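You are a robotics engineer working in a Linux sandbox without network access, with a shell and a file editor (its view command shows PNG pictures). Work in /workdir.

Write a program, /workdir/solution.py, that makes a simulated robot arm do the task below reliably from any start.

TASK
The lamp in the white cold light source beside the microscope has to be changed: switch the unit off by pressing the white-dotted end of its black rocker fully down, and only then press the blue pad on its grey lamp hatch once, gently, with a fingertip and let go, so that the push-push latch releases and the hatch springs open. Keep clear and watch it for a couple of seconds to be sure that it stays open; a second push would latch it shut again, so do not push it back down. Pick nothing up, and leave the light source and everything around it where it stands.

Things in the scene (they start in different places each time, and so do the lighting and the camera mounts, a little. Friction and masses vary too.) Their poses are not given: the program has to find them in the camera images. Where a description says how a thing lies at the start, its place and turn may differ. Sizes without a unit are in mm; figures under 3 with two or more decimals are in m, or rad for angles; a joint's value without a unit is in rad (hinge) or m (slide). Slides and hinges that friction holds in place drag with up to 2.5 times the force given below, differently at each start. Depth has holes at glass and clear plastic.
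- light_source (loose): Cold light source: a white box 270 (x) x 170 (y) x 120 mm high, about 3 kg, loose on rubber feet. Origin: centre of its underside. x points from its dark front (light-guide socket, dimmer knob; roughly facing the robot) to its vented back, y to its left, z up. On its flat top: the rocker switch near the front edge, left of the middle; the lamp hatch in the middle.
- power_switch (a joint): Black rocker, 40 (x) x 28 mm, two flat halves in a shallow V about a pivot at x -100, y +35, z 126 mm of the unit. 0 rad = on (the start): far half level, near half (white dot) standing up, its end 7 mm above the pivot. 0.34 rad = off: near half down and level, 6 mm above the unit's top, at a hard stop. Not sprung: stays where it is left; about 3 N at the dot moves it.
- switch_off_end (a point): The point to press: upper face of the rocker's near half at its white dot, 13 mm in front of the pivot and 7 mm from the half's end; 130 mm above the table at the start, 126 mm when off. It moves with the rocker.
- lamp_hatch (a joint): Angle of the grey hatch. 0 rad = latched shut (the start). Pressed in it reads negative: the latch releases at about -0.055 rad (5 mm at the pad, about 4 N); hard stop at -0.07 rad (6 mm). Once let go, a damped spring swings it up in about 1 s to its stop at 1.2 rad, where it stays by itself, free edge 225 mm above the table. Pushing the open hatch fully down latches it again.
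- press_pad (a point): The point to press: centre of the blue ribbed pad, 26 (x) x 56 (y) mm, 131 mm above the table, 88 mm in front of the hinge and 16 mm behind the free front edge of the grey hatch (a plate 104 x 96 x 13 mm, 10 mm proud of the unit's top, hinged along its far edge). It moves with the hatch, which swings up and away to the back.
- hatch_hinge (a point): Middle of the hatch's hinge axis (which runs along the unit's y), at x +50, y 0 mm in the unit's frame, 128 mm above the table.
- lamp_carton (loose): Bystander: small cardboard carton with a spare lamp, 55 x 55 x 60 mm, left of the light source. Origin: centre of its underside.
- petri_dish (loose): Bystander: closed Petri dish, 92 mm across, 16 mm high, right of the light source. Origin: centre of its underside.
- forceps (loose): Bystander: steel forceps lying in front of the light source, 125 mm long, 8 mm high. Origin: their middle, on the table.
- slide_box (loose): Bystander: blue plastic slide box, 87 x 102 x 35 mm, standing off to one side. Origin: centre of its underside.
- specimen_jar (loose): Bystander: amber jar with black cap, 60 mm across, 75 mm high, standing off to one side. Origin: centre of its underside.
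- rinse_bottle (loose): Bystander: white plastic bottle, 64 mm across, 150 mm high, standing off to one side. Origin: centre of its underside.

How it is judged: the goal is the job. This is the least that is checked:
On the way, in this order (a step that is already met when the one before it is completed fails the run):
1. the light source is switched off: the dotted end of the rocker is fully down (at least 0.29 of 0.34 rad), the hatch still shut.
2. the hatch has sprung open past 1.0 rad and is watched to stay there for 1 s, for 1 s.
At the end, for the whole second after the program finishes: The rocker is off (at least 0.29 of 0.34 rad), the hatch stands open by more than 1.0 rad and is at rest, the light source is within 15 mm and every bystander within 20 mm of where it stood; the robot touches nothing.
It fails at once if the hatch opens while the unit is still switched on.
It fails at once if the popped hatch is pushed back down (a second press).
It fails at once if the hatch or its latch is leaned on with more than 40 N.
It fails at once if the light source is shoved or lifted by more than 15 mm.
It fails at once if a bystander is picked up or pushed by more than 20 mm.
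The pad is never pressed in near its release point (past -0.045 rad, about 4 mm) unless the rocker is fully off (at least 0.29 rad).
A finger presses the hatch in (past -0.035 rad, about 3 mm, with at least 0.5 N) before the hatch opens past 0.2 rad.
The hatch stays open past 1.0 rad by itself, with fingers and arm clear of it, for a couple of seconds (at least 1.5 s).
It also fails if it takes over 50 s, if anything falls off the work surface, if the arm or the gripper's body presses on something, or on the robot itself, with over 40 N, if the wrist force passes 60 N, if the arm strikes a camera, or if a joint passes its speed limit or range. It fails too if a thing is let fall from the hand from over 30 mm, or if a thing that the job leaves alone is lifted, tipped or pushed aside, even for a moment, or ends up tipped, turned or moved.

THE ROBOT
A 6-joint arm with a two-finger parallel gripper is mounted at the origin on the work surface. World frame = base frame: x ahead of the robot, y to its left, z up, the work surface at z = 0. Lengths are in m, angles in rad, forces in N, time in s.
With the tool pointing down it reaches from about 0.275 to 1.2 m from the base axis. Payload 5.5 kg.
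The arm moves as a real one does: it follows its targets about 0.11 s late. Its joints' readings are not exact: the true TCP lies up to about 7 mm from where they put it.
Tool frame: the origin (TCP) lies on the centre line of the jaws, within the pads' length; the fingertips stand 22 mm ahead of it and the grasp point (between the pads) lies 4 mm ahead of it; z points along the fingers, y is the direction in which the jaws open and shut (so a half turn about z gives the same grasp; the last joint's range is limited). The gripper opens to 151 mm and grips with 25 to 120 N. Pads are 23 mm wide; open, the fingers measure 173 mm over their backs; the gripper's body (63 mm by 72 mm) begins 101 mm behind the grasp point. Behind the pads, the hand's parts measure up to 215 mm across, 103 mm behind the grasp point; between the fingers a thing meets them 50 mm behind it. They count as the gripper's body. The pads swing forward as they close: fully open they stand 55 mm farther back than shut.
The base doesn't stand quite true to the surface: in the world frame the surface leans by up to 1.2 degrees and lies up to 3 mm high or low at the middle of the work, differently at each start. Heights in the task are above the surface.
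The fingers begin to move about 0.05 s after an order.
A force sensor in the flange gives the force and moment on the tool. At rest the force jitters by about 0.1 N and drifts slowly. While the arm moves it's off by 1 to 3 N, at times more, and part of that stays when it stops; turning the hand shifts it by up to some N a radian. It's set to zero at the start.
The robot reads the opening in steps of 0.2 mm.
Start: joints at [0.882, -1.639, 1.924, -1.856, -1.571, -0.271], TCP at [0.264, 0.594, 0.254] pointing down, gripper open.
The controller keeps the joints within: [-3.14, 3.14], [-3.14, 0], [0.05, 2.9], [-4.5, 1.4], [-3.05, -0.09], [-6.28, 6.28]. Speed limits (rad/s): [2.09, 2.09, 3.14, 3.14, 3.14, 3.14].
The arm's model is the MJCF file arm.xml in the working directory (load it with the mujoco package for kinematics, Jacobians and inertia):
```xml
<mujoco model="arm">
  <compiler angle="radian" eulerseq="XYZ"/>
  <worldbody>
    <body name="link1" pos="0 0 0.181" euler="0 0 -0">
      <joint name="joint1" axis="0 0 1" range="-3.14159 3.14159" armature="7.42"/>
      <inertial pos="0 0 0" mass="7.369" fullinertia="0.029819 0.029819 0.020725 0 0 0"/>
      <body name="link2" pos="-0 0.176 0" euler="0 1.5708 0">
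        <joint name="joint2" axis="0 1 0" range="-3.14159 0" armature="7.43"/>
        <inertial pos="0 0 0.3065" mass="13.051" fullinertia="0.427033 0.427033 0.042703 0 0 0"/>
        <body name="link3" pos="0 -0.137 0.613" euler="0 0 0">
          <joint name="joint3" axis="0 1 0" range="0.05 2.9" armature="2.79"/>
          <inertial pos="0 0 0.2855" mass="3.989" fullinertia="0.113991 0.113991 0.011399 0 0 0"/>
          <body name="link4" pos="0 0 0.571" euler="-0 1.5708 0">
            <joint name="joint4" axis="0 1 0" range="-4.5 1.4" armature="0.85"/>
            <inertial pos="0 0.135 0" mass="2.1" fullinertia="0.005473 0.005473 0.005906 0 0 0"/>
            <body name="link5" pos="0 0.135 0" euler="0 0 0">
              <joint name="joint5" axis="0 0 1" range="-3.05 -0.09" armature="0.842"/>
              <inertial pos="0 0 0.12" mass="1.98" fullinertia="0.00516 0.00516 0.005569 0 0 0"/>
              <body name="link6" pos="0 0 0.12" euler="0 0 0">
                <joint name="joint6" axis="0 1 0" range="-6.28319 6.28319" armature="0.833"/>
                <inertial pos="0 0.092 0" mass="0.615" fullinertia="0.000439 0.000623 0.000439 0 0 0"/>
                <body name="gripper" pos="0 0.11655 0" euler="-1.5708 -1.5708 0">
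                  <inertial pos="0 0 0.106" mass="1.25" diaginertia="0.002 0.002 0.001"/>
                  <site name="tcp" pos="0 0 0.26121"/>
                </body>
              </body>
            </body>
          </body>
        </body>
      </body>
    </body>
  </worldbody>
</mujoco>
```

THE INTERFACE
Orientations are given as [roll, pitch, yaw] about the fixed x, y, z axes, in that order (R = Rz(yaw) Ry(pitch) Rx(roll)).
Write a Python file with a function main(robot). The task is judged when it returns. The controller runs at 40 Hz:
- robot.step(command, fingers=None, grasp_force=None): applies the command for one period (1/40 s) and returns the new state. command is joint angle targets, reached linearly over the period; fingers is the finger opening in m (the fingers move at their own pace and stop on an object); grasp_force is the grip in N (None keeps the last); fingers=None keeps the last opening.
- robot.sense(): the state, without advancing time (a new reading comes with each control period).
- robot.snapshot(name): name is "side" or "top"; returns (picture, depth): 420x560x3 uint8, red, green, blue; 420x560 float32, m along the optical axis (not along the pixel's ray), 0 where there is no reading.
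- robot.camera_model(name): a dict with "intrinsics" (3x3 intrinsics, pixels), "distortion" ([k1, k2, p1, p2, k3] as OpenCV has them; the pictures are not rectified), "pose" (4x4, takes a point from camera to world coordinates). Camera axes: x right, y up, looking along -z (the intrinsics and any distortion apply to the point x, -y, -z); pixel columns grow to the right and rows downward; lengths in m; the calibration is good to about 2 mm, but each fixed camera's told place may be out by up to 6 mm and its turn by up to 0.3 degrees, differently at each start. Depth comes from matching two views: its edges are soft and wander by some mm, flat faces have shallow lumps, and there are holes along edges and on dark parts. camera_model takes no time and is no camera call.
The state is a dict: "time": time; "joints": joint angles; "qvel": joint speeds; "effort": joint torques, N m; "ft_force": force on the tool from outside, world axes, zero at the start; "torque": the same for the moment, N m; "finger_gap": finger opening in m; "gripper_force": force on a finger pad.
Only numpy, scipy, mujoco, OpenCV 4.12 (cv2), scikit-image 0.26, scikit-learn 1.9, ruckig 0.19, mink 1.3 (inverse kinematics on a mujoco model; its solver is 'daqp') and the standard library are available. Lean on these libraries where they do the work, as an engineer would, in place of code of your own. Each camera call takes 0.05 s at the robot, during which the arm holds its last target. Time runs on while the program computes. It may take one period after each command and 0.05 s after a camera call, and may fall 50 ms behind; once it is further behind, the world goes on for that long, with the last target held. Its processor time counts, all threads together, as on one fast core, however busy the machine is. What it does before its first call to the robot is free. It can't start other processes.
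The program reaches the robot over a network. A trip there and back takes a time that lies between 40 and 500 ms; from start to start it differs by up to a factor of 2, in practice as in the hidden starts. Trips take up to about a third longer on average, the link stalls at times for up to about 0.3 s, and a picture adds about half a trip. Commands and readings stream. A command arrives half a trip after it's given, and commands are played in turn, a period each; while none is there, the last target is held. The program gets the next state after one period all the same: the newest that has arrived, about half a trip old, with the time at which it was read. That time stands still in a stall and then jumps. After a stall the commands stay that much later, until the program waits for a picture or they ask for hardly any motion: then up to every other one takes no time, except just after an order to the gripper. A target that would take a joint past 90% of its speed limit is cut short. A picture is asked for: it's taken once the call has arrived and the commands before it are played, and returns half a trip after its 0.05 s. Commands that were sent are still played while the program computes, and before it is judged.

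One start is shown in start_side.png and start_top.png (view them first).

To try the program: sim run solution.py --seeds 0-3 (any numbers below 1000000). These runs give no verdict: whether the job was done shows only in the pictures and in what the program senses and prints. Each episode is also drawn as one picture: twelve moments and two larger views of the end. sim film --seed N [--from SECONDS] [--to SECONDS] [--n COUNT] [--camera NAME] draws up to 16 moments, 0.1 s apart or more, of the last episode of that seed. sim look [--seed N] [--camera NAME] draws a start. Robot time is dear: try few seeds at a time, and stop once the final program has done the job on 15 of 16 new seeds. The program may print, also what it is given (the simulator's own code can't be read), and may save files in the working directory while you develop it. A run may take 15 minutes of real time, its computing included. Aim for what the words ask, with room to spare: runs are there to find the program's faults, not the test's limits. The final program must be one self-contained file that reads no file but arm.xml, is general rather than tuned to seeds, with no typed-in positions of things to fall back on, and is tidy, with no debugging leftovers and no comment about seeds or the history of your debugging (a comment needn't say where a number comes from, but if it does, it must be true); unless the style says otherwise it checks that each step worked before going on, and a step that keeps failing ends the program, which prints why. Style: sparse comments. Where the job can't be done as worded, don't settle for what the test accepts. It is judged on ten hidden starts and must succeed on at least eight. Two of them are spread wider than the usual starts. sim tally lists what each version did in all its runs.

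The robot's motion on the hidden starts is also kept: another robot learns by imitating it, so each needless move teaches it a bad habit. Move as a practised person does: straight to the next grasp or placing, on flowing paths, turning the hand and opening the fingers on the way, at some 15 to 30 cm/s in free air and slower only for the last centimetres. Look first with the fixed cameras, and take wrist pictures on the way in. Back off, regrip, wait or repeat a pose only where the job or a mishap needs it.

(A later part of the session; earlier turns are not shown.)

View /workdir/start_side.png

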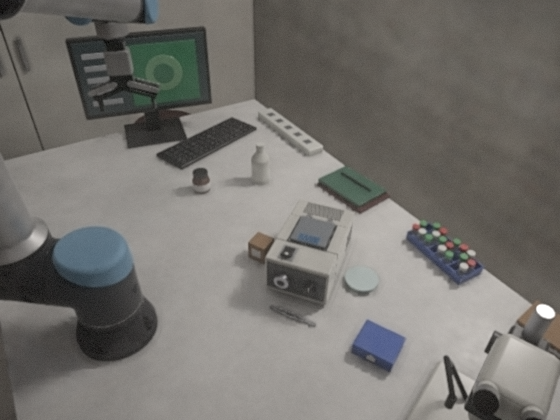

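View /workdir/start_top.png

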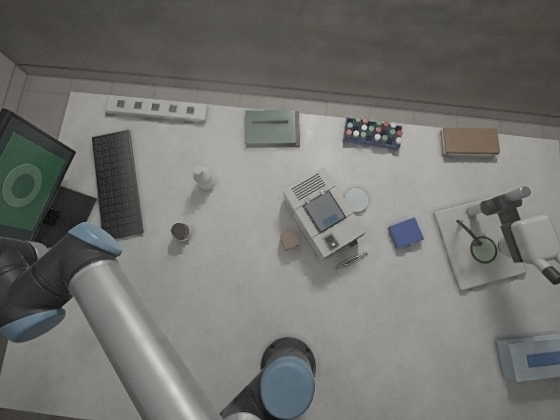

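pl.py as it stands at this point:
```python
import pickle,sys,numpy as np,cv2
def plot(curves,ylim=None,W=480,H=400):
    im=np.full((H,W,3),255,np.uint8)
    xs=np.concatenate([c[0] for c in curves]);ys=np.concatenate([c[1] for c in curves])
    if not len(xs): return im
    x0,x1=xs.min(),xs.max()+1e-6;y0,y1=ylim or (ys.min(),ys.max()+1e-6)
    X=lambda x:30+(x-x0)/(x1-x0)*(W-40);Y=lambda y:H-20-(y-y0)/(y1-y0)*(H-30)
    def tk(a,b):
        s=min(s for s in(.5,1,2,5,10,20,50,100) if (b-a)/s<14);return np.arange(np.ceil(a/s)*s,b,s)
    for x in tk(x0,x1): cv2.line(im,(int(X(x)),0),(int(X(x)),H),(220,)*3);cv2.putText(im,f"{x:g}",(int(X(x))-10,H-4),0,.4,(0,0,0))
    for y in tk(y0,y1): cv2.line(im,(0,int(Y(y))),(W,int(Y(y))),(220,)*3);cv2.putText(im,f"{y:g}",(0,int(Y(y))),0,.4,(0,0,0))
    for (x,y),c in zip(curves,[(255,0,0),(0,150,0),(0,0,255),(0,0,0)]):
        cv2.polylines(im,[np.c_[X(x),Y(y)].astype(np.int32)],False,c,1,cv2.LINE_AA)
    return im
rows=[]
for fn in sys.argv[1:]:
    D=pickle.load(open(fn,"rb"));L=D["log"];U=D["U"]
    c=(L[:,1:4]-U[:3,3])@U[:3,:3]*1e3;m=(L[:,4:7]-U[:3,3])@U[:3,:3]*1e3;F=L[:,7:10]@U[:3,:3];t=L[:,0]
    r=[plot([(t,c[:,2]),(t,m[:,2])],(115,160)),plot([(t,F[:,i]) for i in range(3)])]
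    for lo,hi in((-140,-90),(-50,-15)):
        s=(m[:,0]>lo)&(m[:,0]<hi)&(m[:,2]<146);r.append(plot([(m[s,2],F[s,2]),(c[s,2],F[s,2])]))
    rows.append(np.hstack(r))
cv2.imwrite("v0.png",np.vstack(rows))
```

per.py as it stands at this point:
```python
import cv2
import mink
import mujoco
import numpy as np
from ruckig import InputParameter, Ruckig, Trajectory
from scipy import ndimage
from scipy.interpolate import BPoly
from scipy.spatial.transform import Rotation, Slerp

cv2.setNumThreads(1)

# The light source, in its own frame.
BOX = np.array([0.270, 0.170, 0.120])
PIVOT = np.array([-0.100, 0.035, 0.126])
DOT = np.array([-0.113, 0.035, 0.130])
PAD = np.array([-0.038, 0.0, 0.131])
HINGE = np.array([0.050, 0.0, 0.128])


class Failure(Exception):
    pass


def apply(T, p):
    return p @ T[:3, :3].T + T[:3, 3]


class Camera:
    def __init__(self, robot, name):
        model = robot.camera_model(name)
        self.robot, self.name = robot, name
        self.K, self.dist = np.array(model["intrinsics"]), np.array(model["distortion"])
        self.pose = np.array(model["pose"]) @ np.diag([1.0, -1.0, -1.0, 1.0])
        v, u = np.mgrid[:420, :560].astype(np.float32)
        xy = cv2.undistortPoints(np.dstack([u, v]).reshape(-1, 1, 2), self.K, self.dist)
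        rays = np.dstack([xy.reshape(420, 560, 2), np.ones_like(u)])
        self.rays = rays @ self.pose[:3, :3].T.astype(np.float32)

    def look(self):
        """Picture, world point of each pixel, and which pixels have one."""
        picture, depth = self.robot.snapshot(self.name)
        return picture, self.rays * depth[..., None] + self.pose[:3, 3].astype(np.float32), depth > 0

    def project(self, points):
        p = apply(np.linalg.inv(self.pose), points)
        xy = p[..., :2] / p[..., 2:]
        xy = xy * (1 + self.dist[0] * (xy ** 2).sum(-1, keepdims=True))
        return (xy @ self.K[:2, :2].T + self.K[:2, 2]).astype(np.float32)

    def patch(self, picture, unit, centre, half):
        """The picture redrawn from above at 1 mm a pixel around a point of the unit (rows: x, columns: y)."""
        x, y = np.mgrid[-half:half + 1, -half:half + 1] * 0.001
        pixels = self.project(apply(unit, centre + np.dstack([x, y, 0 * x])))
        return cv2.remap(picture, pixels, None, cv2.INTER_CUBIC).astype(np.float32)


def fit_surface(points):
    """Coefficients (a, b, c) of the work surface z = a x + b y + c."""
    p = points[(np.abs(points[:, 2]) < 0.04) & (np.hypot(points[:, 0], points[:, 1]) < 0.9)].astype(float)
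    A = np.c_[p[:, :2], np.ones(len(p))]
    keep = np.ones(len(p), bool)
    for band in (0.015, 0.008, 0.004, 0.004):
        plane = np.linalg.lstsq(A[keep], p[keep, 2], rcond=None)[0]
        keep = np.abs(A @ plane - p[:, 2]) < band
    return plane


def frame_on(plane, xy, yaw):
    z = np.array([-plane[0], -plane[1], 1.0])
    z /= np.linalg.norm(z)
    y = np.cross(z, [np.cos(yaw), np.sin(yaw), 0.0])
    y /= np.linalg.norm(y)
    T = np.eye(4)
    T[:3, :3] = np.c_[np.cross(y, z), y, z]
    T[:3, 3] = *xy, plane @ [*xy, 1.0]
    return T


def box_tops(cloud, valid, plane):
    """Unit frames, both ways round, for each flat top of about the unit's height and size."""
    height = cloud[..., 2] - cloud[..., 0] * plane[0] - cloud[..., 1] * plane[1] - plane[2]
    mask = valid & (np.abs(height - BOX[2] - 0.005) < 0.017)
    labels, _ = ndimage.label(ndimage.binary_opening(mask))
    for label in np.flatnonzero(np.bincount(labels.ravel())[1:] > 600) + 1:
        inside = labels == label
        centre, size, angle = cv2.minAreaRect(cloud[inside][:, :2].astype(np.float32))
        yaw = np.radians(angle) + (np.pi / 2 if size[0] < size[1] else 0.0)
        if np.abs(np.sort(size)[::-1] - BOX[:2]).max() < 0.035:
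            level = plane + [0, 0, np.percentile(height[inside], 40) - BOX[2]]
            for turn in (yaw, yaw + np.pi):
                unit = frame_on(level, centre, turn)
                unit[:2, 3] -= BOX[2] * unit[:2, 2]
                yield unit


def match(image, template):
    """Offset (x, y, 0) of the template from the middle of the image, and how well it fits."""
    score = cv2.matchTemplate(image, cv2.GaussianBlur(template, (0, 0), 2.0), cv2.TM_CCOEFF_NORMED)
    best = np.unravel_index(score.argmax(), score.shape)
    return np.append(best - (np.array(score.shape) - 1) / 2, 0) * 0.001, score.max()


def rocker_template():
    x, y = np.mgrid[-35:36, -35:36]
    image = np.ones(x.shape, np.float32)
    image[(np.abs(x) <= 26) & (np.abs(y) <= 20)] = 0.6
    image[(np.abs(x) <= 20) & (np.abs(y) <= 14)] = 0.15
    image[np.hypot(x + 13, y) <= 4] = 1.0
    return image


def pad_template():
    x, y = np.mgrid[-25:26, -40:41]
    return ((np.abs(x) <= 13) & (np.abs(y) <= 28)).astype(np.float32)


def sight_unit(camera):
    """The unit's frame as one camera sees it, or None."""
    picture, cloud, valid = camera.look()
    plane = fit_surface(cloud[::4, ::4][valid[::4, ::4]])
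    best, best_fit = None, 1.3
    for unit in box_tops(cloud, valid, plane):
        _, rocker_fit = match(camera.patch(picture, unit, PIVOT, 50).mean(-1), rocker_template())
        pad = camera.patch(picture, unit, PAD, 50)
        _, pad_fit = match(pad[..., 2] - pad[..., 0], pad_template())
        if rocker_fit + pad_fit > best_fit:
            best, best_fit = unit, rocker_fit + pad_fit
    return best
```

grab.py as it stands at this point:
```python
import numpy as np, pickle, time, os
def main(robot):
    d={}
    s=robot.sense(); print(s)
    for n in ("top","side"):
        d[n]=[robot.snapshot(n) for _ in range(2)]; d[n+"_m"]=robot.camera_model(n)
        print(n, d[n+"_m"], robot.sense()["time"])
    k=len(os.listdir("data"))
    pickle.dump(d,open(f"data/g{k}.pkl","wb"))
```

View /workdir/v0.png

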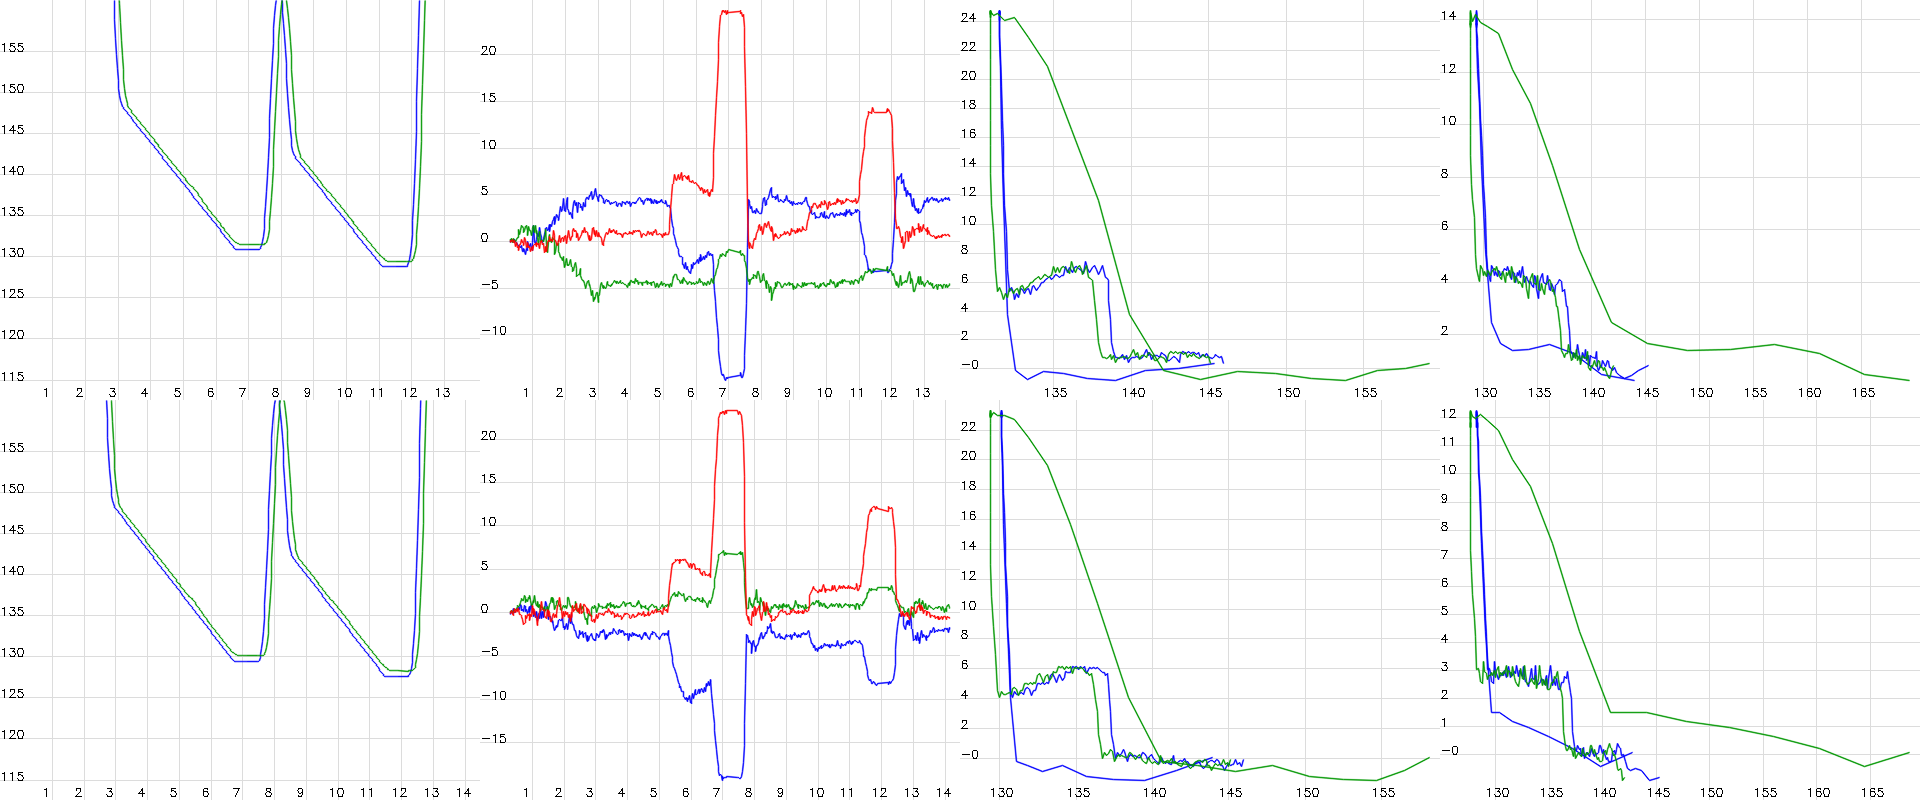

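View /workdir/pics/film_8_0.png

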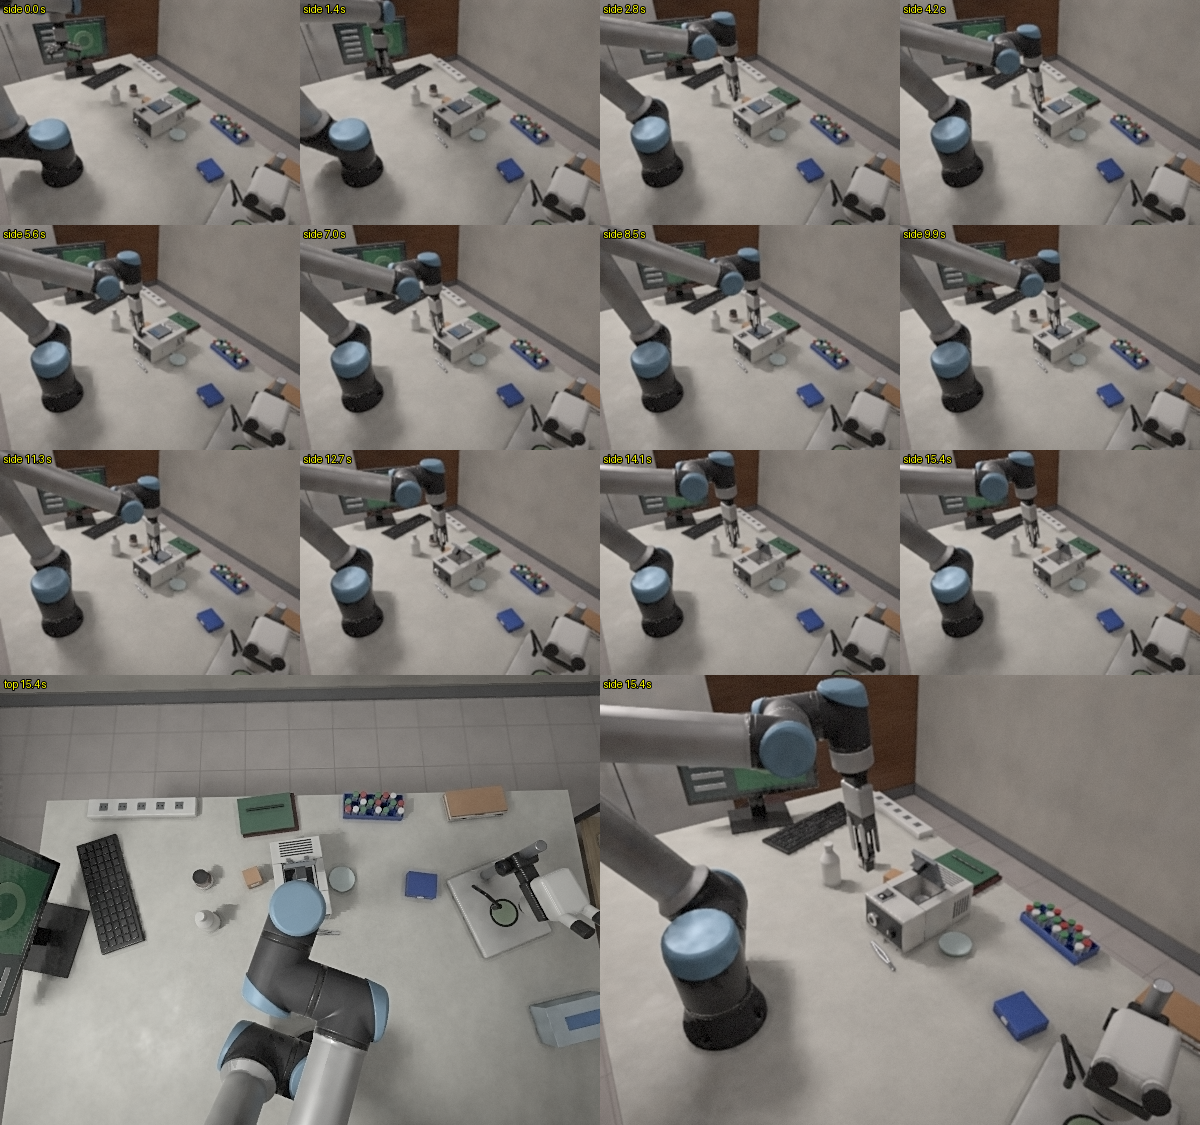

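```bash
cd /workdir; cat > t2.py <<'E'
from per import *
import pickle,sys
class R:
    def __init__(s,d,k): s.d=d;s.k=k
    def camera_model(s,n): return s.d[n+"_m"]
    def snapshot(s,n): return s.d[s.k][n]
rows=[]
for fn in sys.argv[1:]:
    D=pickle.load(open(fn,"rb"));U=D["U"];L=D["log"];print(U[:3,3],np.degrees(np.arctan2(U[1,0],U[0,0])),D["top_m"]["pose"][:3,3]); r=[]
    for k,n,c in(("rocker","side",PIVOT),("pad","side",PAD),("end","side",HINGE),("end","top",HINGE)):
        cam=Camera(R(D,k),n);pic,cl,va=cam.look();u=D["us"][n=="side"]
        x,y=cam.project(apply(u,c)).astype(int);h=50
        r.append(cv2.resize(pic[y-h:y+h,x-h:x+h,::-1],(400,400),interpolation=cv2.INTER_CUBIC))
        if k=="end":
            p=apply(np.linalg.inv(u),cl[va])-HINGE;p=p[(abs(p[:,1])<.055)&(np.linalg.norm(p,axis=1)<.25)]
            im=np.full((400,300,3),255,np.uint8)
            for q in p: cv2.circle(im,(int(220+q[0]*2000),int(300-q[2]*2000)),1,(0,0,0))
            cv2.line(im,(220,300),(int(220-208*np.cos(1.2)),int(300-208*np.sin(1.2))),(0,0,255));r.append(im)
    rows.append(np.hstack(r))
    Rt=D["R"];F=L[:,7:10];T=L[:,10:13];m=apply(np.linalg.inv(U),L[:,4:7])
    for lo,hi in((-.14,-.09),(-.05,-.015)):
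        s=np.flatnonzero((m[:,0]>lo)&(m[:,0]<hi)&(m[:,2]<.146));b=s[4:14];k=s[F[s,2]>F[s,2].max()-1]
        f=(F[k].mean(0)-F[b].mean(0))@Rt;t=(T[k].mean(0)-T[b].mean(0))@Rt
        print(f,t,[( (z*f[0]-t[1])/f[2]*1e3,(t[0]+z*f[1])/f[2]*1e3) for z in(.283,.022)])
    print(L[::10,13][:14])
cv2.imwrite("v0.png",np.vstack(rows))
E
python3 t2.py data/e0.pkl data/e1.pkl
```

View /workdir/v0.png

```text
[ 5.90312153e-01  3.97714869e-02 -4.18887096e-04] 5.897003122218994 [0.28792229 0.03176058 1.22168893]
[-15.53120755  -3.19499257 -25.62681212] [ 1.18928596e+00 -6.41061216e+00  1.67879572e-03] [(np.float64(-78.63952840561466), np.float64(-11.12518648110384)), (np.float64(-236.81937345614784), np.float64(-43.6650536026235))]
[ -5.86999506  -1.55155489 -13.93588983] [ 0.58793209 -2.38610694  0.01911501] [(np.float64(-52.01665249454148), np.float64(-10.68048468575465)), (np.float64(-161.95356571804692), np.float64(-39.738968388372065))]
[ 0.150844  0.133128  0.087892  0.047128  0.007224  0.        0.
 -0.        0.        0.        0.        0.        0.        0.      ]
[ 0.5872574   0.14423093 -0.00339524] 32.315096417545895 [0.29057205 0.05729513 1.24390893]
[-13.79620233  -5.95573413 -25.26228841] [ 2.45574966 -5.43954157 -0.02541549] [(np.float64(-60.77107044685522), np.float64(-30.491176764470065)), (np.float64(-203.30799150714037), np.float64(-92.0234727636739))]
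[ -3.82231876  -2.02966106 -12.52395767] [ 0.9775529  -1.81420211  0.03553618] [(np.float64(-58.48677585705615), np.float64(-32.19100781935972)), (np.float64(-138.14411917158776), np.float64(-74.48926139387305))]
[ 0.150844  0.133128  0.087892  0.047128  0.007224  0.       -0.
  0.        0.        0.        0.        0.        0.        0.      ]
```

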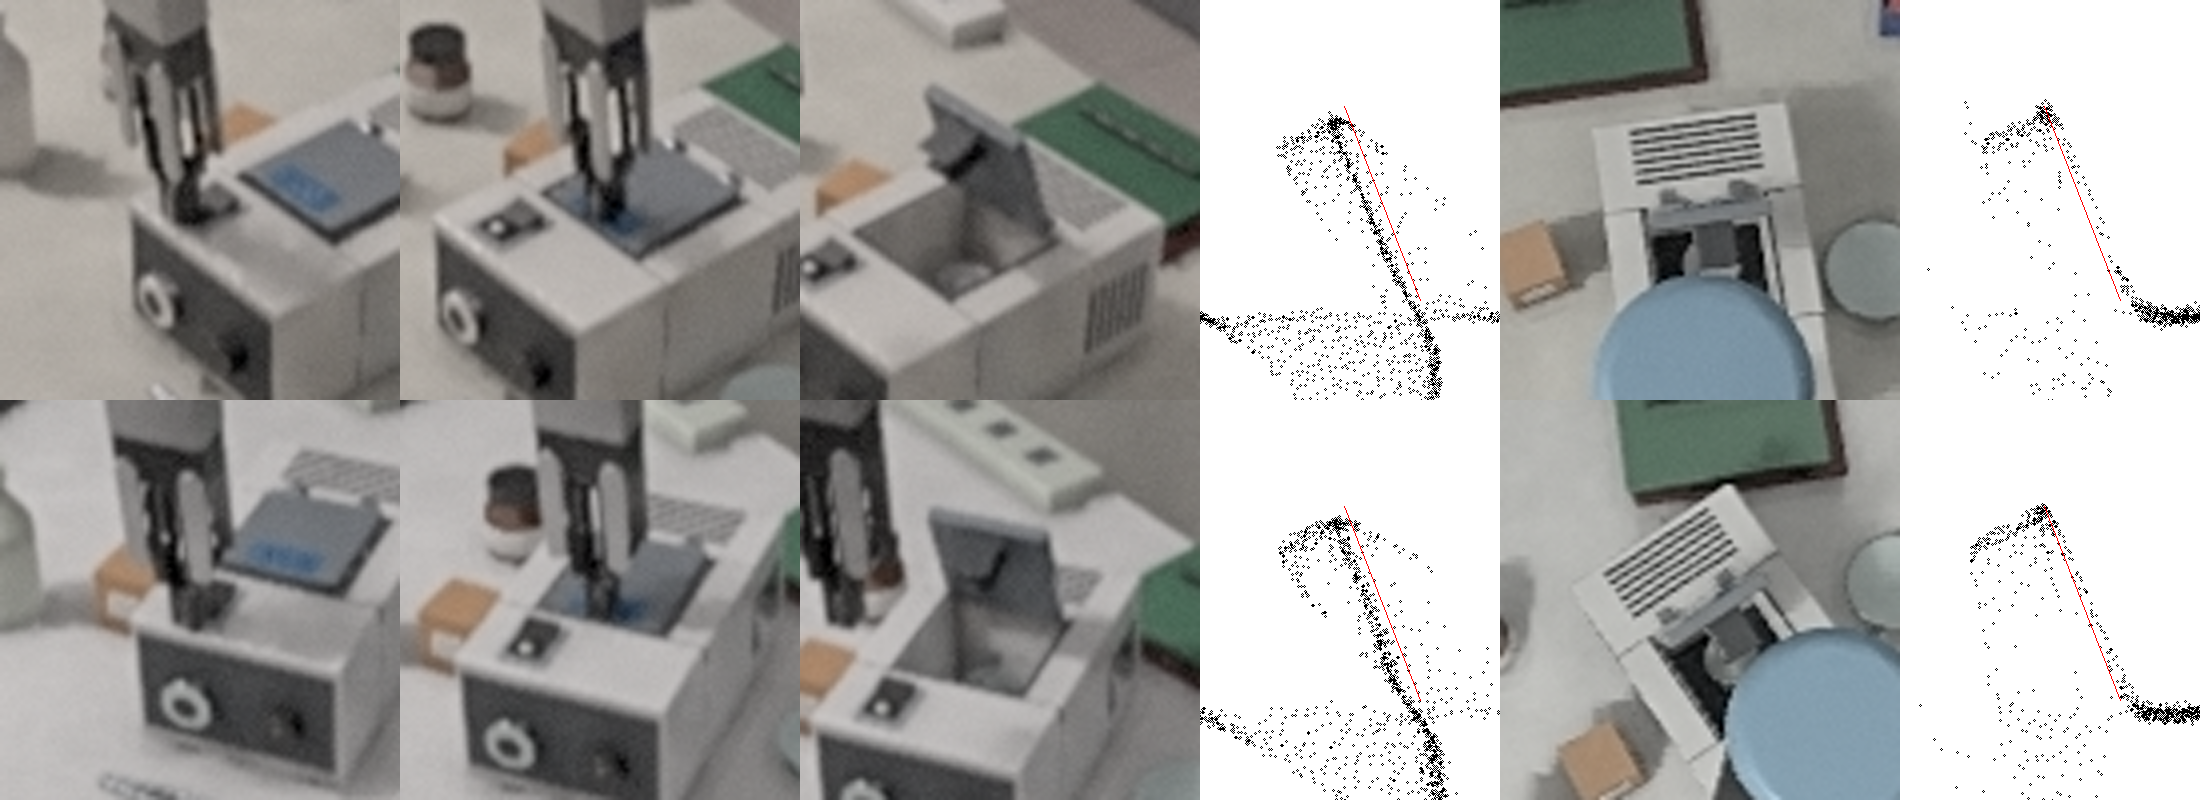

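```bash
cd /workdir; cat > solution.py <<'E'
"""Switch the cold light source off, pop its lamp hatch, and watch that it stays open."""
from collections import deque

import cv2
import mink
import mujoco
import numpy as np
from ruckig import InputParameter, Ruckig, Trajectory
from scipy import ndimage
from scipy.interpolate import BPoly
from scipy.spatial.transform import Rotation, Slerp

cv2.setNumThreads(1)

DT = 1 / 40

# The light source, in its own frame.
BOX = np.array([0.270, 0.170, 0.120])
PIVOT = np.array([-0.100, 0.035, 0.126])
ROCKER_END = np.array([-0.115, 0.035, 0.133])
PAD = np.array([-0.038, 0.0, 0.131])
HINGE = np.array([0.050, 0.0, 0.128])
WATCH_FROM = np.array([-0.145, 0.045, 0.225])

TIP = np.array([0.0, 0.0, 0.022])  # the shut fingertips, in the tool frame
TIP_EDGE = 0.011
LEAN = 0.12  # towards the unit's front: clears the rocker's rising half and the hatch
CREEP = 0.010
TOUCH_FORCE = 1.2
FULL_STROKE = 0.0055
OPEN_ANGLE = 1.0
WATCH_TIME = 2.0


class Failure(Exception):
    pass


def apply(T, p):
    return p @ T[:3, :3].T + T[:3, 3]


class Camera:
    def __init__(self, robot, name):
        model = robot.camera_model(name)
        self.robot, self.name = robot, name
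        self.K, self.dist = np.array(model["intrinsics"]), np.array(model["distortion"])
        self.pose = np.array(model["pose"]) @ np.diag([1.0, -1.0, -1.0, 1.0])
        v, u = np.mgrid[:420, :560].astype(np.float32)
        xy = cv2.undistortPoints(np.dstack([u, v]).reshape(-1, 1, 2), self.K, self.dist)
        rays = np.dstack([xy.reshape(420, 560, 2), np.ones_like(u)])
        self.rays = rays @ self.pose[:3, :3].T.astype(np.float32)

    def look(self):
        """The picture, each pixel's world point, and which pixels have one."""
        picture, depth = self.robot.snapshot(self.name)
        return picture, self.rays * depth[..., None] + self.pose[:3, 3].astype(np.float32), depth > 0

    def patch(self, picture, unit, centre, half=50):
        """The picture around a point of the unit, from above at 1 mm a pixel (rows: x, columns: y)."""
        x, y = np.mgrid[-half:half + 1, -half:half + 1] * 0.001
        p = apply(np.linalg.inv(self.pose) @ unit, centre + np.dstack([x, y, 0 * x]))
        xy = p[..., :2] / p[..., 2:]
        xy *= 1 + self.dist[0] * (xy ** 2).sum(-1, keepdims=True)
        pixels = (xy @ self.K[:2, :2].T + self.K[:2, 2]).astype(np.float32)
        return cv2.remap(picture, pixels, None, cv2.INTER_CUBIC).astype(np.float32)


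def fit_surface(points):
    """Coefficients (a, b, c) of the work surface z = a x + b y + c."""
    p = points[(np.abs(points[:, 2]) < 0.04) & (np.hypot(points[:, 0], points[:, 1]) < 0.9)]
    A = np.c_[p[:, :2], np.ones(len(p))]
    keep = np.ones(len(p), bool)
    for band in (0.015, 0.008, 0.004, 0.004):
        plane = np.linalg.lstsq(A[keep], p[keep, 2], rcond=None)[0]
        keep = np.abs(A @ plane - p[:, 2]) < band
    return plane


def box_frames(cloud, valid):
    """Unit frames, both ways round, for each flat top of about the unit's height and size."""
    plane = fit_surface(cloud[::4, ::4][valid[::4, ::4]])
    up = np.array([-plane[0], -plane[1], 1.0])
    height = cloud @ up - plane[2]
    up /= np.linalg.norm(up)
    mask = ndimage.binary_opening(valid & (np.abs(height - BOX[2] - 0.005) < 0.017))
    mask &= np.abs(cloud[..., :2]).max(-1) < 1.2
    xy, height = cloud[mask][:, :2], height[mask]
    cells = tuple(((xy + 1.2) / 0.008).astype(int).T)
    grid = np.zeros((301, 301), bool)
    grid[cells] = True
    labels = ndimage.label(grid)[0][cells]
    for label in np.flatnonzero(np.bincount(labels) > 600):
        centre, size, angle = cv2.minAreaRect(xy[labels == label])
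        if np.abs(np.sort(size)[::-1] - BOX[:2]).max() > 0.03:
            continue
        top = plane @ [*centre, 1.0] + np.percentile(height[labels == label], 40)
        yaw = np.radians(angle + (90 if size[0] < size[1] else 0))
        for turn in (yaw, yaw + np.pi):
            y = np.cross(up, [np.cos(turn), np.sin(turn), 0.0])
            y /= np.linalg.norm(y)
            unit = np.eye(4)
            unit[:3] = np.c_[np.cross(y, up), y, up, [*centre, top] - BOX[2] * up]
            yield unit


def likeness(image, template):
    template = cv2.GaussianBlur(template.astype(np.float32), (0, 0), 2.0)
    return cv2.matchTemplate(image, template, cv2.TM_CCOEFF_NORMED).max()


def rocker_likeness(patch):
    x, y = np.mgrid[-35:36, -35:36]
    dot = np.hypot(x + 13, y) <= 4
    rocker = (np.abs(x) <= 20) & (np.abs(y) <= 14)
    bezel = (np.abs(x) <= 26) & (np.abs(y) <= 20)
    return likeness(patch.mean(-1), np.select([dot, rocker, bezel], [1.0, 0.15, 0.6], 1.0))


def pad_likeness(patch):
    x, y = np.mgrid[-25:26, -40:41]
    return likeness(patch[..., 2] - patch[..., 0], (np.abs(x) <= 13) & (np.abs(y) <= 28))


def sight_unit(camera):
    """The unit's frame as one camera sees it, or None."""
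    picture, cloud, valid = camera.look()
    best, best_fit = None, 1.3
    for unit in box_frames(cloud, valid):
        fit = (rocker_likeness(camera.patch(picture, unit, PIVOT))
               + pad_likeness(camera.patch(picture, unit, PAD)))
        if fit > best_fit:
            best, best_fit = unit, fit
    return best


def find_unit(cameras):
    """The unit's frame, averaged over the cameras to even out their mounting errors."""
    for _ in range(3):
        seen = np.array([unit for unit in map(sight_unit, cameras) if unit is not None])
        if len(seen) and np.linalg.norm(apply(seen[0], PIVOT) - apply(seen[-1], PIVOT)) < 0.035:
            unit = seen.mean(0)
            unit[:3, :3] = Rotation.from_matrix(seen[:, :3, :3]).mean().as_matrix()
            return unit
    raise Failure("the cameras do not show the light source, or disagree about its place")


def hatch_angle(camera, unit):
    """The hatch's angle from the depth points near its free edge; NaN if they are not seen."""
    _, cloud, valid = camera.look()
    near = valid & (np.abs(cloud[..., 2] - unit[2, 3] - HINGE[2] - 0.05) < 0.07)
    x, y, z = (apply(np.linalg.inv(unit), cloud[near]) - HINGE).T
    edge = (np.abs(y) < 0.045) & (np.abs(np.hypot(x, z) - 0.092) < 0.02) & (x < 0.02)
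    raised = edge & (z > 0.025)
    if raised.sum() >= 25:
        return np.percentile(np.arctan2(z, -x)[raised], 80)
    if (edge & (np.abs(z - 0.002) < 0.012)).sum() >= 150:
        return 0.0
    return np.nan


class Arm:
    """Streams poses of the shut fingertips; `goal` is the last one sent, `tip` the last one read."""

    def __init__(self, robot, model):
        self.robot = robot
        self.sent, self.read = mink.Configuration(model), mink.Configuration(model)
        self.task = mink.FrameTask("tcp", "site", position_cost=1.0, orientation_cost=1.0)
        self.forces = deque(maxlen=16)
        self.update(robot.sense())
        self.sent.update(self.read.q)
        self.goal = self.tip
        self.turn = self.sent.get_transform_frame_to_world("tcp", "site").rotation().as_matrix()

    def update(self, state):
        self.read.update(np.array(state["joints"]))
        self.tip = self.read.get_transform_frame_to_world("tcp", "site").apply(TIP)
        self.forces.append(np.array(state["ft_force"]))
        self.gap = state["finger_gap"]

    def step(self, goal, turn):
        self.goal, self.turn = goal, turn
        self.task.set_target(mink.SE3.from_rotation_and_translation(mink.SO3.from_matrix(turn), goal - turn @ TIP))
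        for _ in range(2):
            self.sent.integrate_inplace(mink.solve_ik(self.sent, [self.task], 1.0, "daqp", 1e-9), 1.0)
        self.update(self.robot.step(self.sent.q, fingers=0.0))

    def sweep(self, controls, turn, end_speed=0.0, acceleration=0.6):
        """Follow a Bezier curve from here, turning the hand on the way."""
        curve = BPoly(np.array([self.goal, *controls])[:, None], [0, 1])
        u = np.linspace(0, 1, 400)
        arc = np.r_[0, np.cumsum(np.linalg.norm(np.diff(curve(u), axis=0), axis=1))]
        limits, timing = InputParameter(1), Trajectory(1)
        limits.current_position, limits.target_position = [0.0], [arc[-1]]
        limits.target_velocity, limits.max_velocity = [end_speed], [0.28]
        limits.max_acceleration, limits.max_jerk = [acceleration], [4 * acceleration]
        Ruckig(1).calculate(limits, timing)
        turning = Slerp([0, 1], Rotation.from_matrix([self.turn, turn]))
        force_limit = np.linalg.norm(self.forces[-1]) + 30.0
        for t in np.linspace(0, timing.duration, int(np.ceil(timing.duration / DT)) + 1)[1:]:
            s = timing.at_time(t)[0][0]
            share = np.clip(s / (0.9 * arc[-1]), 0, 1)
            self.step(curve(np.interp(s, arc, u)), turning(share ** 2 * (3 - 2 * share)).as_matrix())
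            if np.linalg.norm(self.forces[-1]) > force_limit:
                raise Failure("the hand met something on its way")

    def press(self, up, reach, max_force):
        """Creep down until what is touched meets its stop. Returns how far it gave way."""
        floor = self.goal @ up - reach
        touched_at, pushes = None, []
        for _ in range(int(8.0 / DT)):
            forces = np.array(self.forces) @ up
            if touched_at is None:
                free = np.median(forces[:-4])
            push, height = forces[-2:].mean() - free, self.tip @ up
            if push < (TOUCH_FORCE if touched_at is None else TOUCH_FORCE / 2):
                touched_at, pushes, speed = None, [], CREEP
            else:
                touched_at = height if touched_at is None else touched_at
                pushes.append(push)
                stroke = touched_at - height
                if push > max_force or (stroke > FULL_STROKE and push > np.median(pushes) + 4.0):
                    return stroke
                speed = np.interp(touched_at - self.goal @ up, [0.002, 0.006], [CREEP, 0.003])
            if height < floor:
                break
            # Never far ahead of the readings, so that a stalled link cannot drive the finger in.
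            slack = 0.0006 + 0.2 * speed - (height - self.goal @ up)
            self.step(self.goal - up * np.clip(slack, 0, speed * DT), self.turn)
        self.sweep([self.goal + up * reach], self.turn)
        raise Failure("the fingertip found no stop where one should be")


def pressing_turn(unit, current):
    """Fingers down and leaning, jaws across the unit, whichever way round is nearer."""
    leaning = unit[:3, :3] @ Rotation.from_euler("y", -LEAN).as_matrix()
    return max((leaning * flip for flip in ([1, -1, -1], [-1, 1, -1])), key=lambda R: np.trace(R.T @ current))


def switch_off(arm, unit):
    """Press the rocker to its stop. Returns where the fingertip was then."""
    back, up = unit[:3, 0], unit[:3, 2]
    hover = apply(unit, ROCKER_END) + 0.016 * up
    midway = np.append((arm.goal + hover)[:2] / 2, arm.goal[2])
    arm.sweep([midway, hover + 0.1 * up, hover], pressing_turn(unit, arm.turn), CREEP)
    if arm.gap > 0.005:
        raise Failure("the fingers did not shut")
    moved = False
    for attempts_left in (2, 1, 0):
        stroke = arm.press(up, reach=0.035, max_force=16.0)
        if stroke > FULL_STROKE or moved:
            return arm.tip
        print(f"The rocker gave only {stroke * 1000:.1f} mm.")
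        # A short stroke means too near the pivot, none most likely means off the rocker's end.
        moved = stroke > 0.002
        if attempts_left:
            hover = hover + back * (-0.010 if moved else 0.012 if attempts_left == 2 else -0.028)
            arm.sweep([arm.goal + 0.03 * up, hover + 0.01 * up, hover], arm.turn, CREEP)
    arm.sweep([arm.goal + 0.05 * up], arm.turn)
    raise Failure("the rocker did not go fully down, so the hatch is left shut")


def press_pad(arm, unit, rocker_stop):
    """One press with the fingertip's lower edge, then away up and forward, out of the hatch's swing."""
    back, up = unit[:3, 0], unit[:3, 2]
    hover = apply(unit, PAD) + TIP_EDGE * back
    hover += up * ((rocker_stop - hover) @ up + PAD[2] - PIVOT[2] + 0.008)
    arm.sweep([arm.goal + 0.035 * up, hover + 0.03 * up, hover], arm.turn, CREEP)
    stroke = arm.press(up, reach=0.020, max_force=10.0)
    away = apply(unit, WATCH_FROM)
    arm.sweep([arm.goal + 0.035 * up, away + 0.05 * back - 0.025 * up, away], arm.turn, acceleration=1.2)
    return stroke


def watch_hatch(robot, cameras, unit):
    """True once the hatch has been seen open for a couple of seconds, False if it is still shut."""
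    start, open_since, rose = robot.sense()["time"], None, False
    while True:
        angle = np.fmax.reduce([hatch_angle(camera, unit) for camera in cameras])
        now = robot.sense()["time"]
        rose = rose or angle > 0.2
        if angle > OPEN_ANGLE:
            open_since = now if open_since is None else open_since
            if now - open_since >= WATCH_TIME:
                print(f"The hatch stays open, at about {angle:.2f} rad.")
                return True
            continue
        open_since = None
        if now - start > 4.0:
            if angle == 0.0 and not rose:
                return False
            raise Failure("the hatch was not seen to stay fully open; it is not pressed again")


def main(robot):
    model = mujoco.MjModel.from_xml_path("arm.xml")
    cameras = [Camera(robot, name) for name in ("top", "side")]
    try:
        unit = find_unit(cameras)
        arm = Arm(robot, model)
        rocker_stop = switch_off(arm, unit)
        print("The light source is switched off.")
        for _ in range(2):
            stroke = press_pad(arm, unit, rocker_stop)
            if watch_hatch(robot, cameras, unit):
                return
            print(f"The hatch is still latched after a press of {stroke * 1000:.1f} mm.")
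        raise Failure("the latch does not release")
    except Failure as failure:
        print(f"Stopped: {failure}.")
E
cat > t3.py <<'E'
from solution import *
import pickle,glob,time
class R:
    def __init__(s,d,k=None): s.d=d;s.k=k
    def camera_model(s,n): return s.d[n+"_m"]
    def snapshot(s,n): return s.d[s.k][n] if s.k else s.d[n][1]
for k in range(6):
    r=R(pickle.load(open(f"data/g{k}.pkl","rb")));cs=[Camera(r,n) for n in("top","side")]
    t=time.process_time();U=find_unit(cs);t1=time.process_time()
    print([ (apply(u,PIVOT)*1e3).round() for u in map(sight_unit,cs)],[hatch_angle(c,U) for c in cs],t1-t)
for k in range(2):
    D=pickle.load(open(f"data/e{k}.pkl","rb"));r=R(D,"end");print([hatch_angle(Camera(r,n),D["U"]) for n in("top","side")],D["log"][100:,13].max())
E
python3 t3.py
cat > mk.py <<'E'
# builds a logging copy of solution.py; optional aim offset (mm, unit frame)
import sys
off=sys.argv[1] if len(sys.argv)>1 else "0,0,0"
s=open("solution.py").read()
s+=f'''
import pickle
LOG=[];D={{}}
_u,_p,_f,_h,_m=Arm.update,Arm.press,find_unit,hatch_angle,main
def upd(s,st):
    _u(s,st);LOG.append(np.r_[st["time"],getattr(s,"goal",s.tip),s.tip,st["ft_force"],st["torque"],st["finger_gap"]])
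def prs(s,*a,**k):
    t=LOG[-1][0];r=_p(s,*a,**k);print(f"  press t={{t:.1f}}-{{LOG[-1][0]:.1f}} stroke {{r*1e3:.1f}} bottom",(apply(np.linalg.inv(D["U"]),s.tip)*1e3).round(1));return r
def fu(c):
    U=_f(c);U[:3,3]+=U[:3,:3]@np.array([{off}])*1e-3;D["U"]=U;print("  unit",U[:3,3].round(3),round(np.degrees(np.arctan2(U[1,0],U[0,0]))));return U
def ha(c,u):
    a=_h(c,u);D.setdefault("a",[]).append(round(float(a),2));return a
_s=sight_unit
def su(c):
    u=_s(c);print("  ",c.name,None if u is None else (apply(u,PIVOT)*1e3).round());return u
Arm.update,Arm.press,find_unit,hatch_angle,sight_unit=upd,prs,fu,ha,su
def main(robot):
    _m(robot);print("  angles",D.get("a"));D["log"]=np.array(LOG)
    n="data/r%d.pkl"%abs(D["U"][0,3]*1e5);print("  ",n);pickle.dump(D,open(n,"wb"))
'''
open("dbg.py","w").write(s)
E
python3 mk.py
```

```text
[array([534., -18., 127.]), array([532., -11., 128.])] [0.0, 0.0] 0.10352144200000013
[array([498.,  18., 122.]), array([499.,  18., 119.])] [0.0, 0.0] 0.08689189200000014
[array([492.,  63., 128.]), array([485.,  60., 125.])] [0.0, 0.0] 0.08504826199999993
[array([485., 128., 128.]), array([487., 114., 121.])] [0.0, 0.0] 0.09150414899999992
[array([525.,  89., 124.]), array([527.,  90., 128.])] [0.0, 0.0] 0.09493036599999982
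[array([541.,  -5., 124.]), array([546.,  -4., 125.])] [0.0, 0.0] 0.08956720900000015
[np.float64(1.2399126601136865), np.float64(1.1006831449974523)] 0.0
[np.float64(1.2273180823029897), np.float64(1.1065505893532994)] 0.0
```

```bash
cd /workdir; sim run dbg.py --seeds 4-7 | tee out.txt; python3 pl.py $(grep -o 'data/r.*pkl' out.txt)
```

View /workdir/v0.png

```text
seed 4: ran (13.74 s)
  peaks (forces smoothed over 0.04 s; joint_speed as a share of its limit): {'wrist_N': 18.3, 'joint_speed': 0.29}
  printed:
       top [543.  -7. 124.]
       side [544.  -4. 125.]
      unit [ 0.638 -0.049 -0.003] -5
      press t=3.4-5.6 stroke 6.7 bottom [-115.2   35.   133.3]
    The light source is switched off.
      press t=6.7-9.1 stroke 7.5 bottom [-2.680e+01 -1.000e-01  1.321e+02]
    The hatch stays open, at about 1.21 rad.
      angles [1.2, 1.15, 1.21, 1.15, 1.22, 1.13, 1.22, 1.15, 1.2, 1.16, 1.21, 1.14, 1.21, 1.14, 1.2, 1.15, 1.21, 1.14]
       data/r63847.pkl
seed 5: ran (13.89 s)
  peaks (forces smoothed over 0.04 s; joint_speed as a share of its limit): {'wrist_N': 17.97, 'joint_speed': 0.27}
  printed:
       top [525.  89. 124.]
       side [523.  86. 127.]
      unit [ 0.602  0.017 -0.002] -24
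      press t=3.1-5.7 stroke 6.7 bottom [-115.2   35.1  128.8]
    The light source is switched off.
      press t=6.9-9.1 stroke 7.3 bottom [-26.8   0.  127.6]
    The hatch stays open, at about 1.19 rad.
      angles [1.19, 1.18, 1.2, 1.19, 1.21, 1.17, 1.21, 1.17, 1.2, 1.18, 1.2, 1.17, 1.19, 1.16, 1.19, 1.17, 1.19, 1.17]
       data/r60168.pkl
seed 6: ran (14.49 s)
  peaks (forces smoothed over 0.04 s; joint_speed as a share of its limit): {'wrist_N': 16.78, 'joint_speed': 0.35}
  printed:
       top [470. -26. 128.]
       side [476. -18. 130.]
      unit [ 0.578 -0.027  0.002] 17
      press t=3.4-6.1 stroke 6.7 bottom [-115.1   34.8  129. ]
    The light source is switched off.
      press t=7.3-9.6 stroke 7.0 bottom [-26.8  -0.2 127.3]
    The hatch stays open, at about 1.15 rad.
      angles [1.15, 1.13, 1.15, 1.12, 1.15, 1.12, 1.15, 1.13, 1.16, 1.13, 1.15, 1.12, 1.15, 1.14, 1.15, 1.11]
       data/r57753.pkl
seed 7: ran (13.01 s, 0.06 s of it while the program computed)
  peaks (forces smoothed over 0.04 s; joint_speed as a share of its limit): {'wrist_N': 17.81, 'joint_speed': 0.39}
  printed:
       top [397. 257. 128.]
       side [396. 265. 128.]
      unit [0.484 0.201 0.002] -17
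      press t=2.4-4.8 stroke 6.7 bottom [-115.3   35.1  130.5]
    The light source is switched off.
      press t=6.0-8.3 stroke 7.2 bottom [-2.68e+01  1.00e-01  1.29e+02]
    The hatch stays open, at about 1.22 rad.
      angles [1.22, 1.12, 1.24, 1.13, 1.24, 1.15, 1.24, 1.14, 1.23, 1.13, 1.23, 1.12, 1.24, 1.12, 1.24, 1.13, 1.23, 1.14, 1.22, 1.13]
       data/r48404.pkl
seed 4 drawn, picture: /workdir/pics/film_12_4.png
seed 5 drawn, picture: /workdir/pics/film_12_5.png
seed 6 drawn, picture: /workdir/pics/film_12_6.png
seed 7 drawn, picture: /workdir/pics/film_12_7.png
4 run
```

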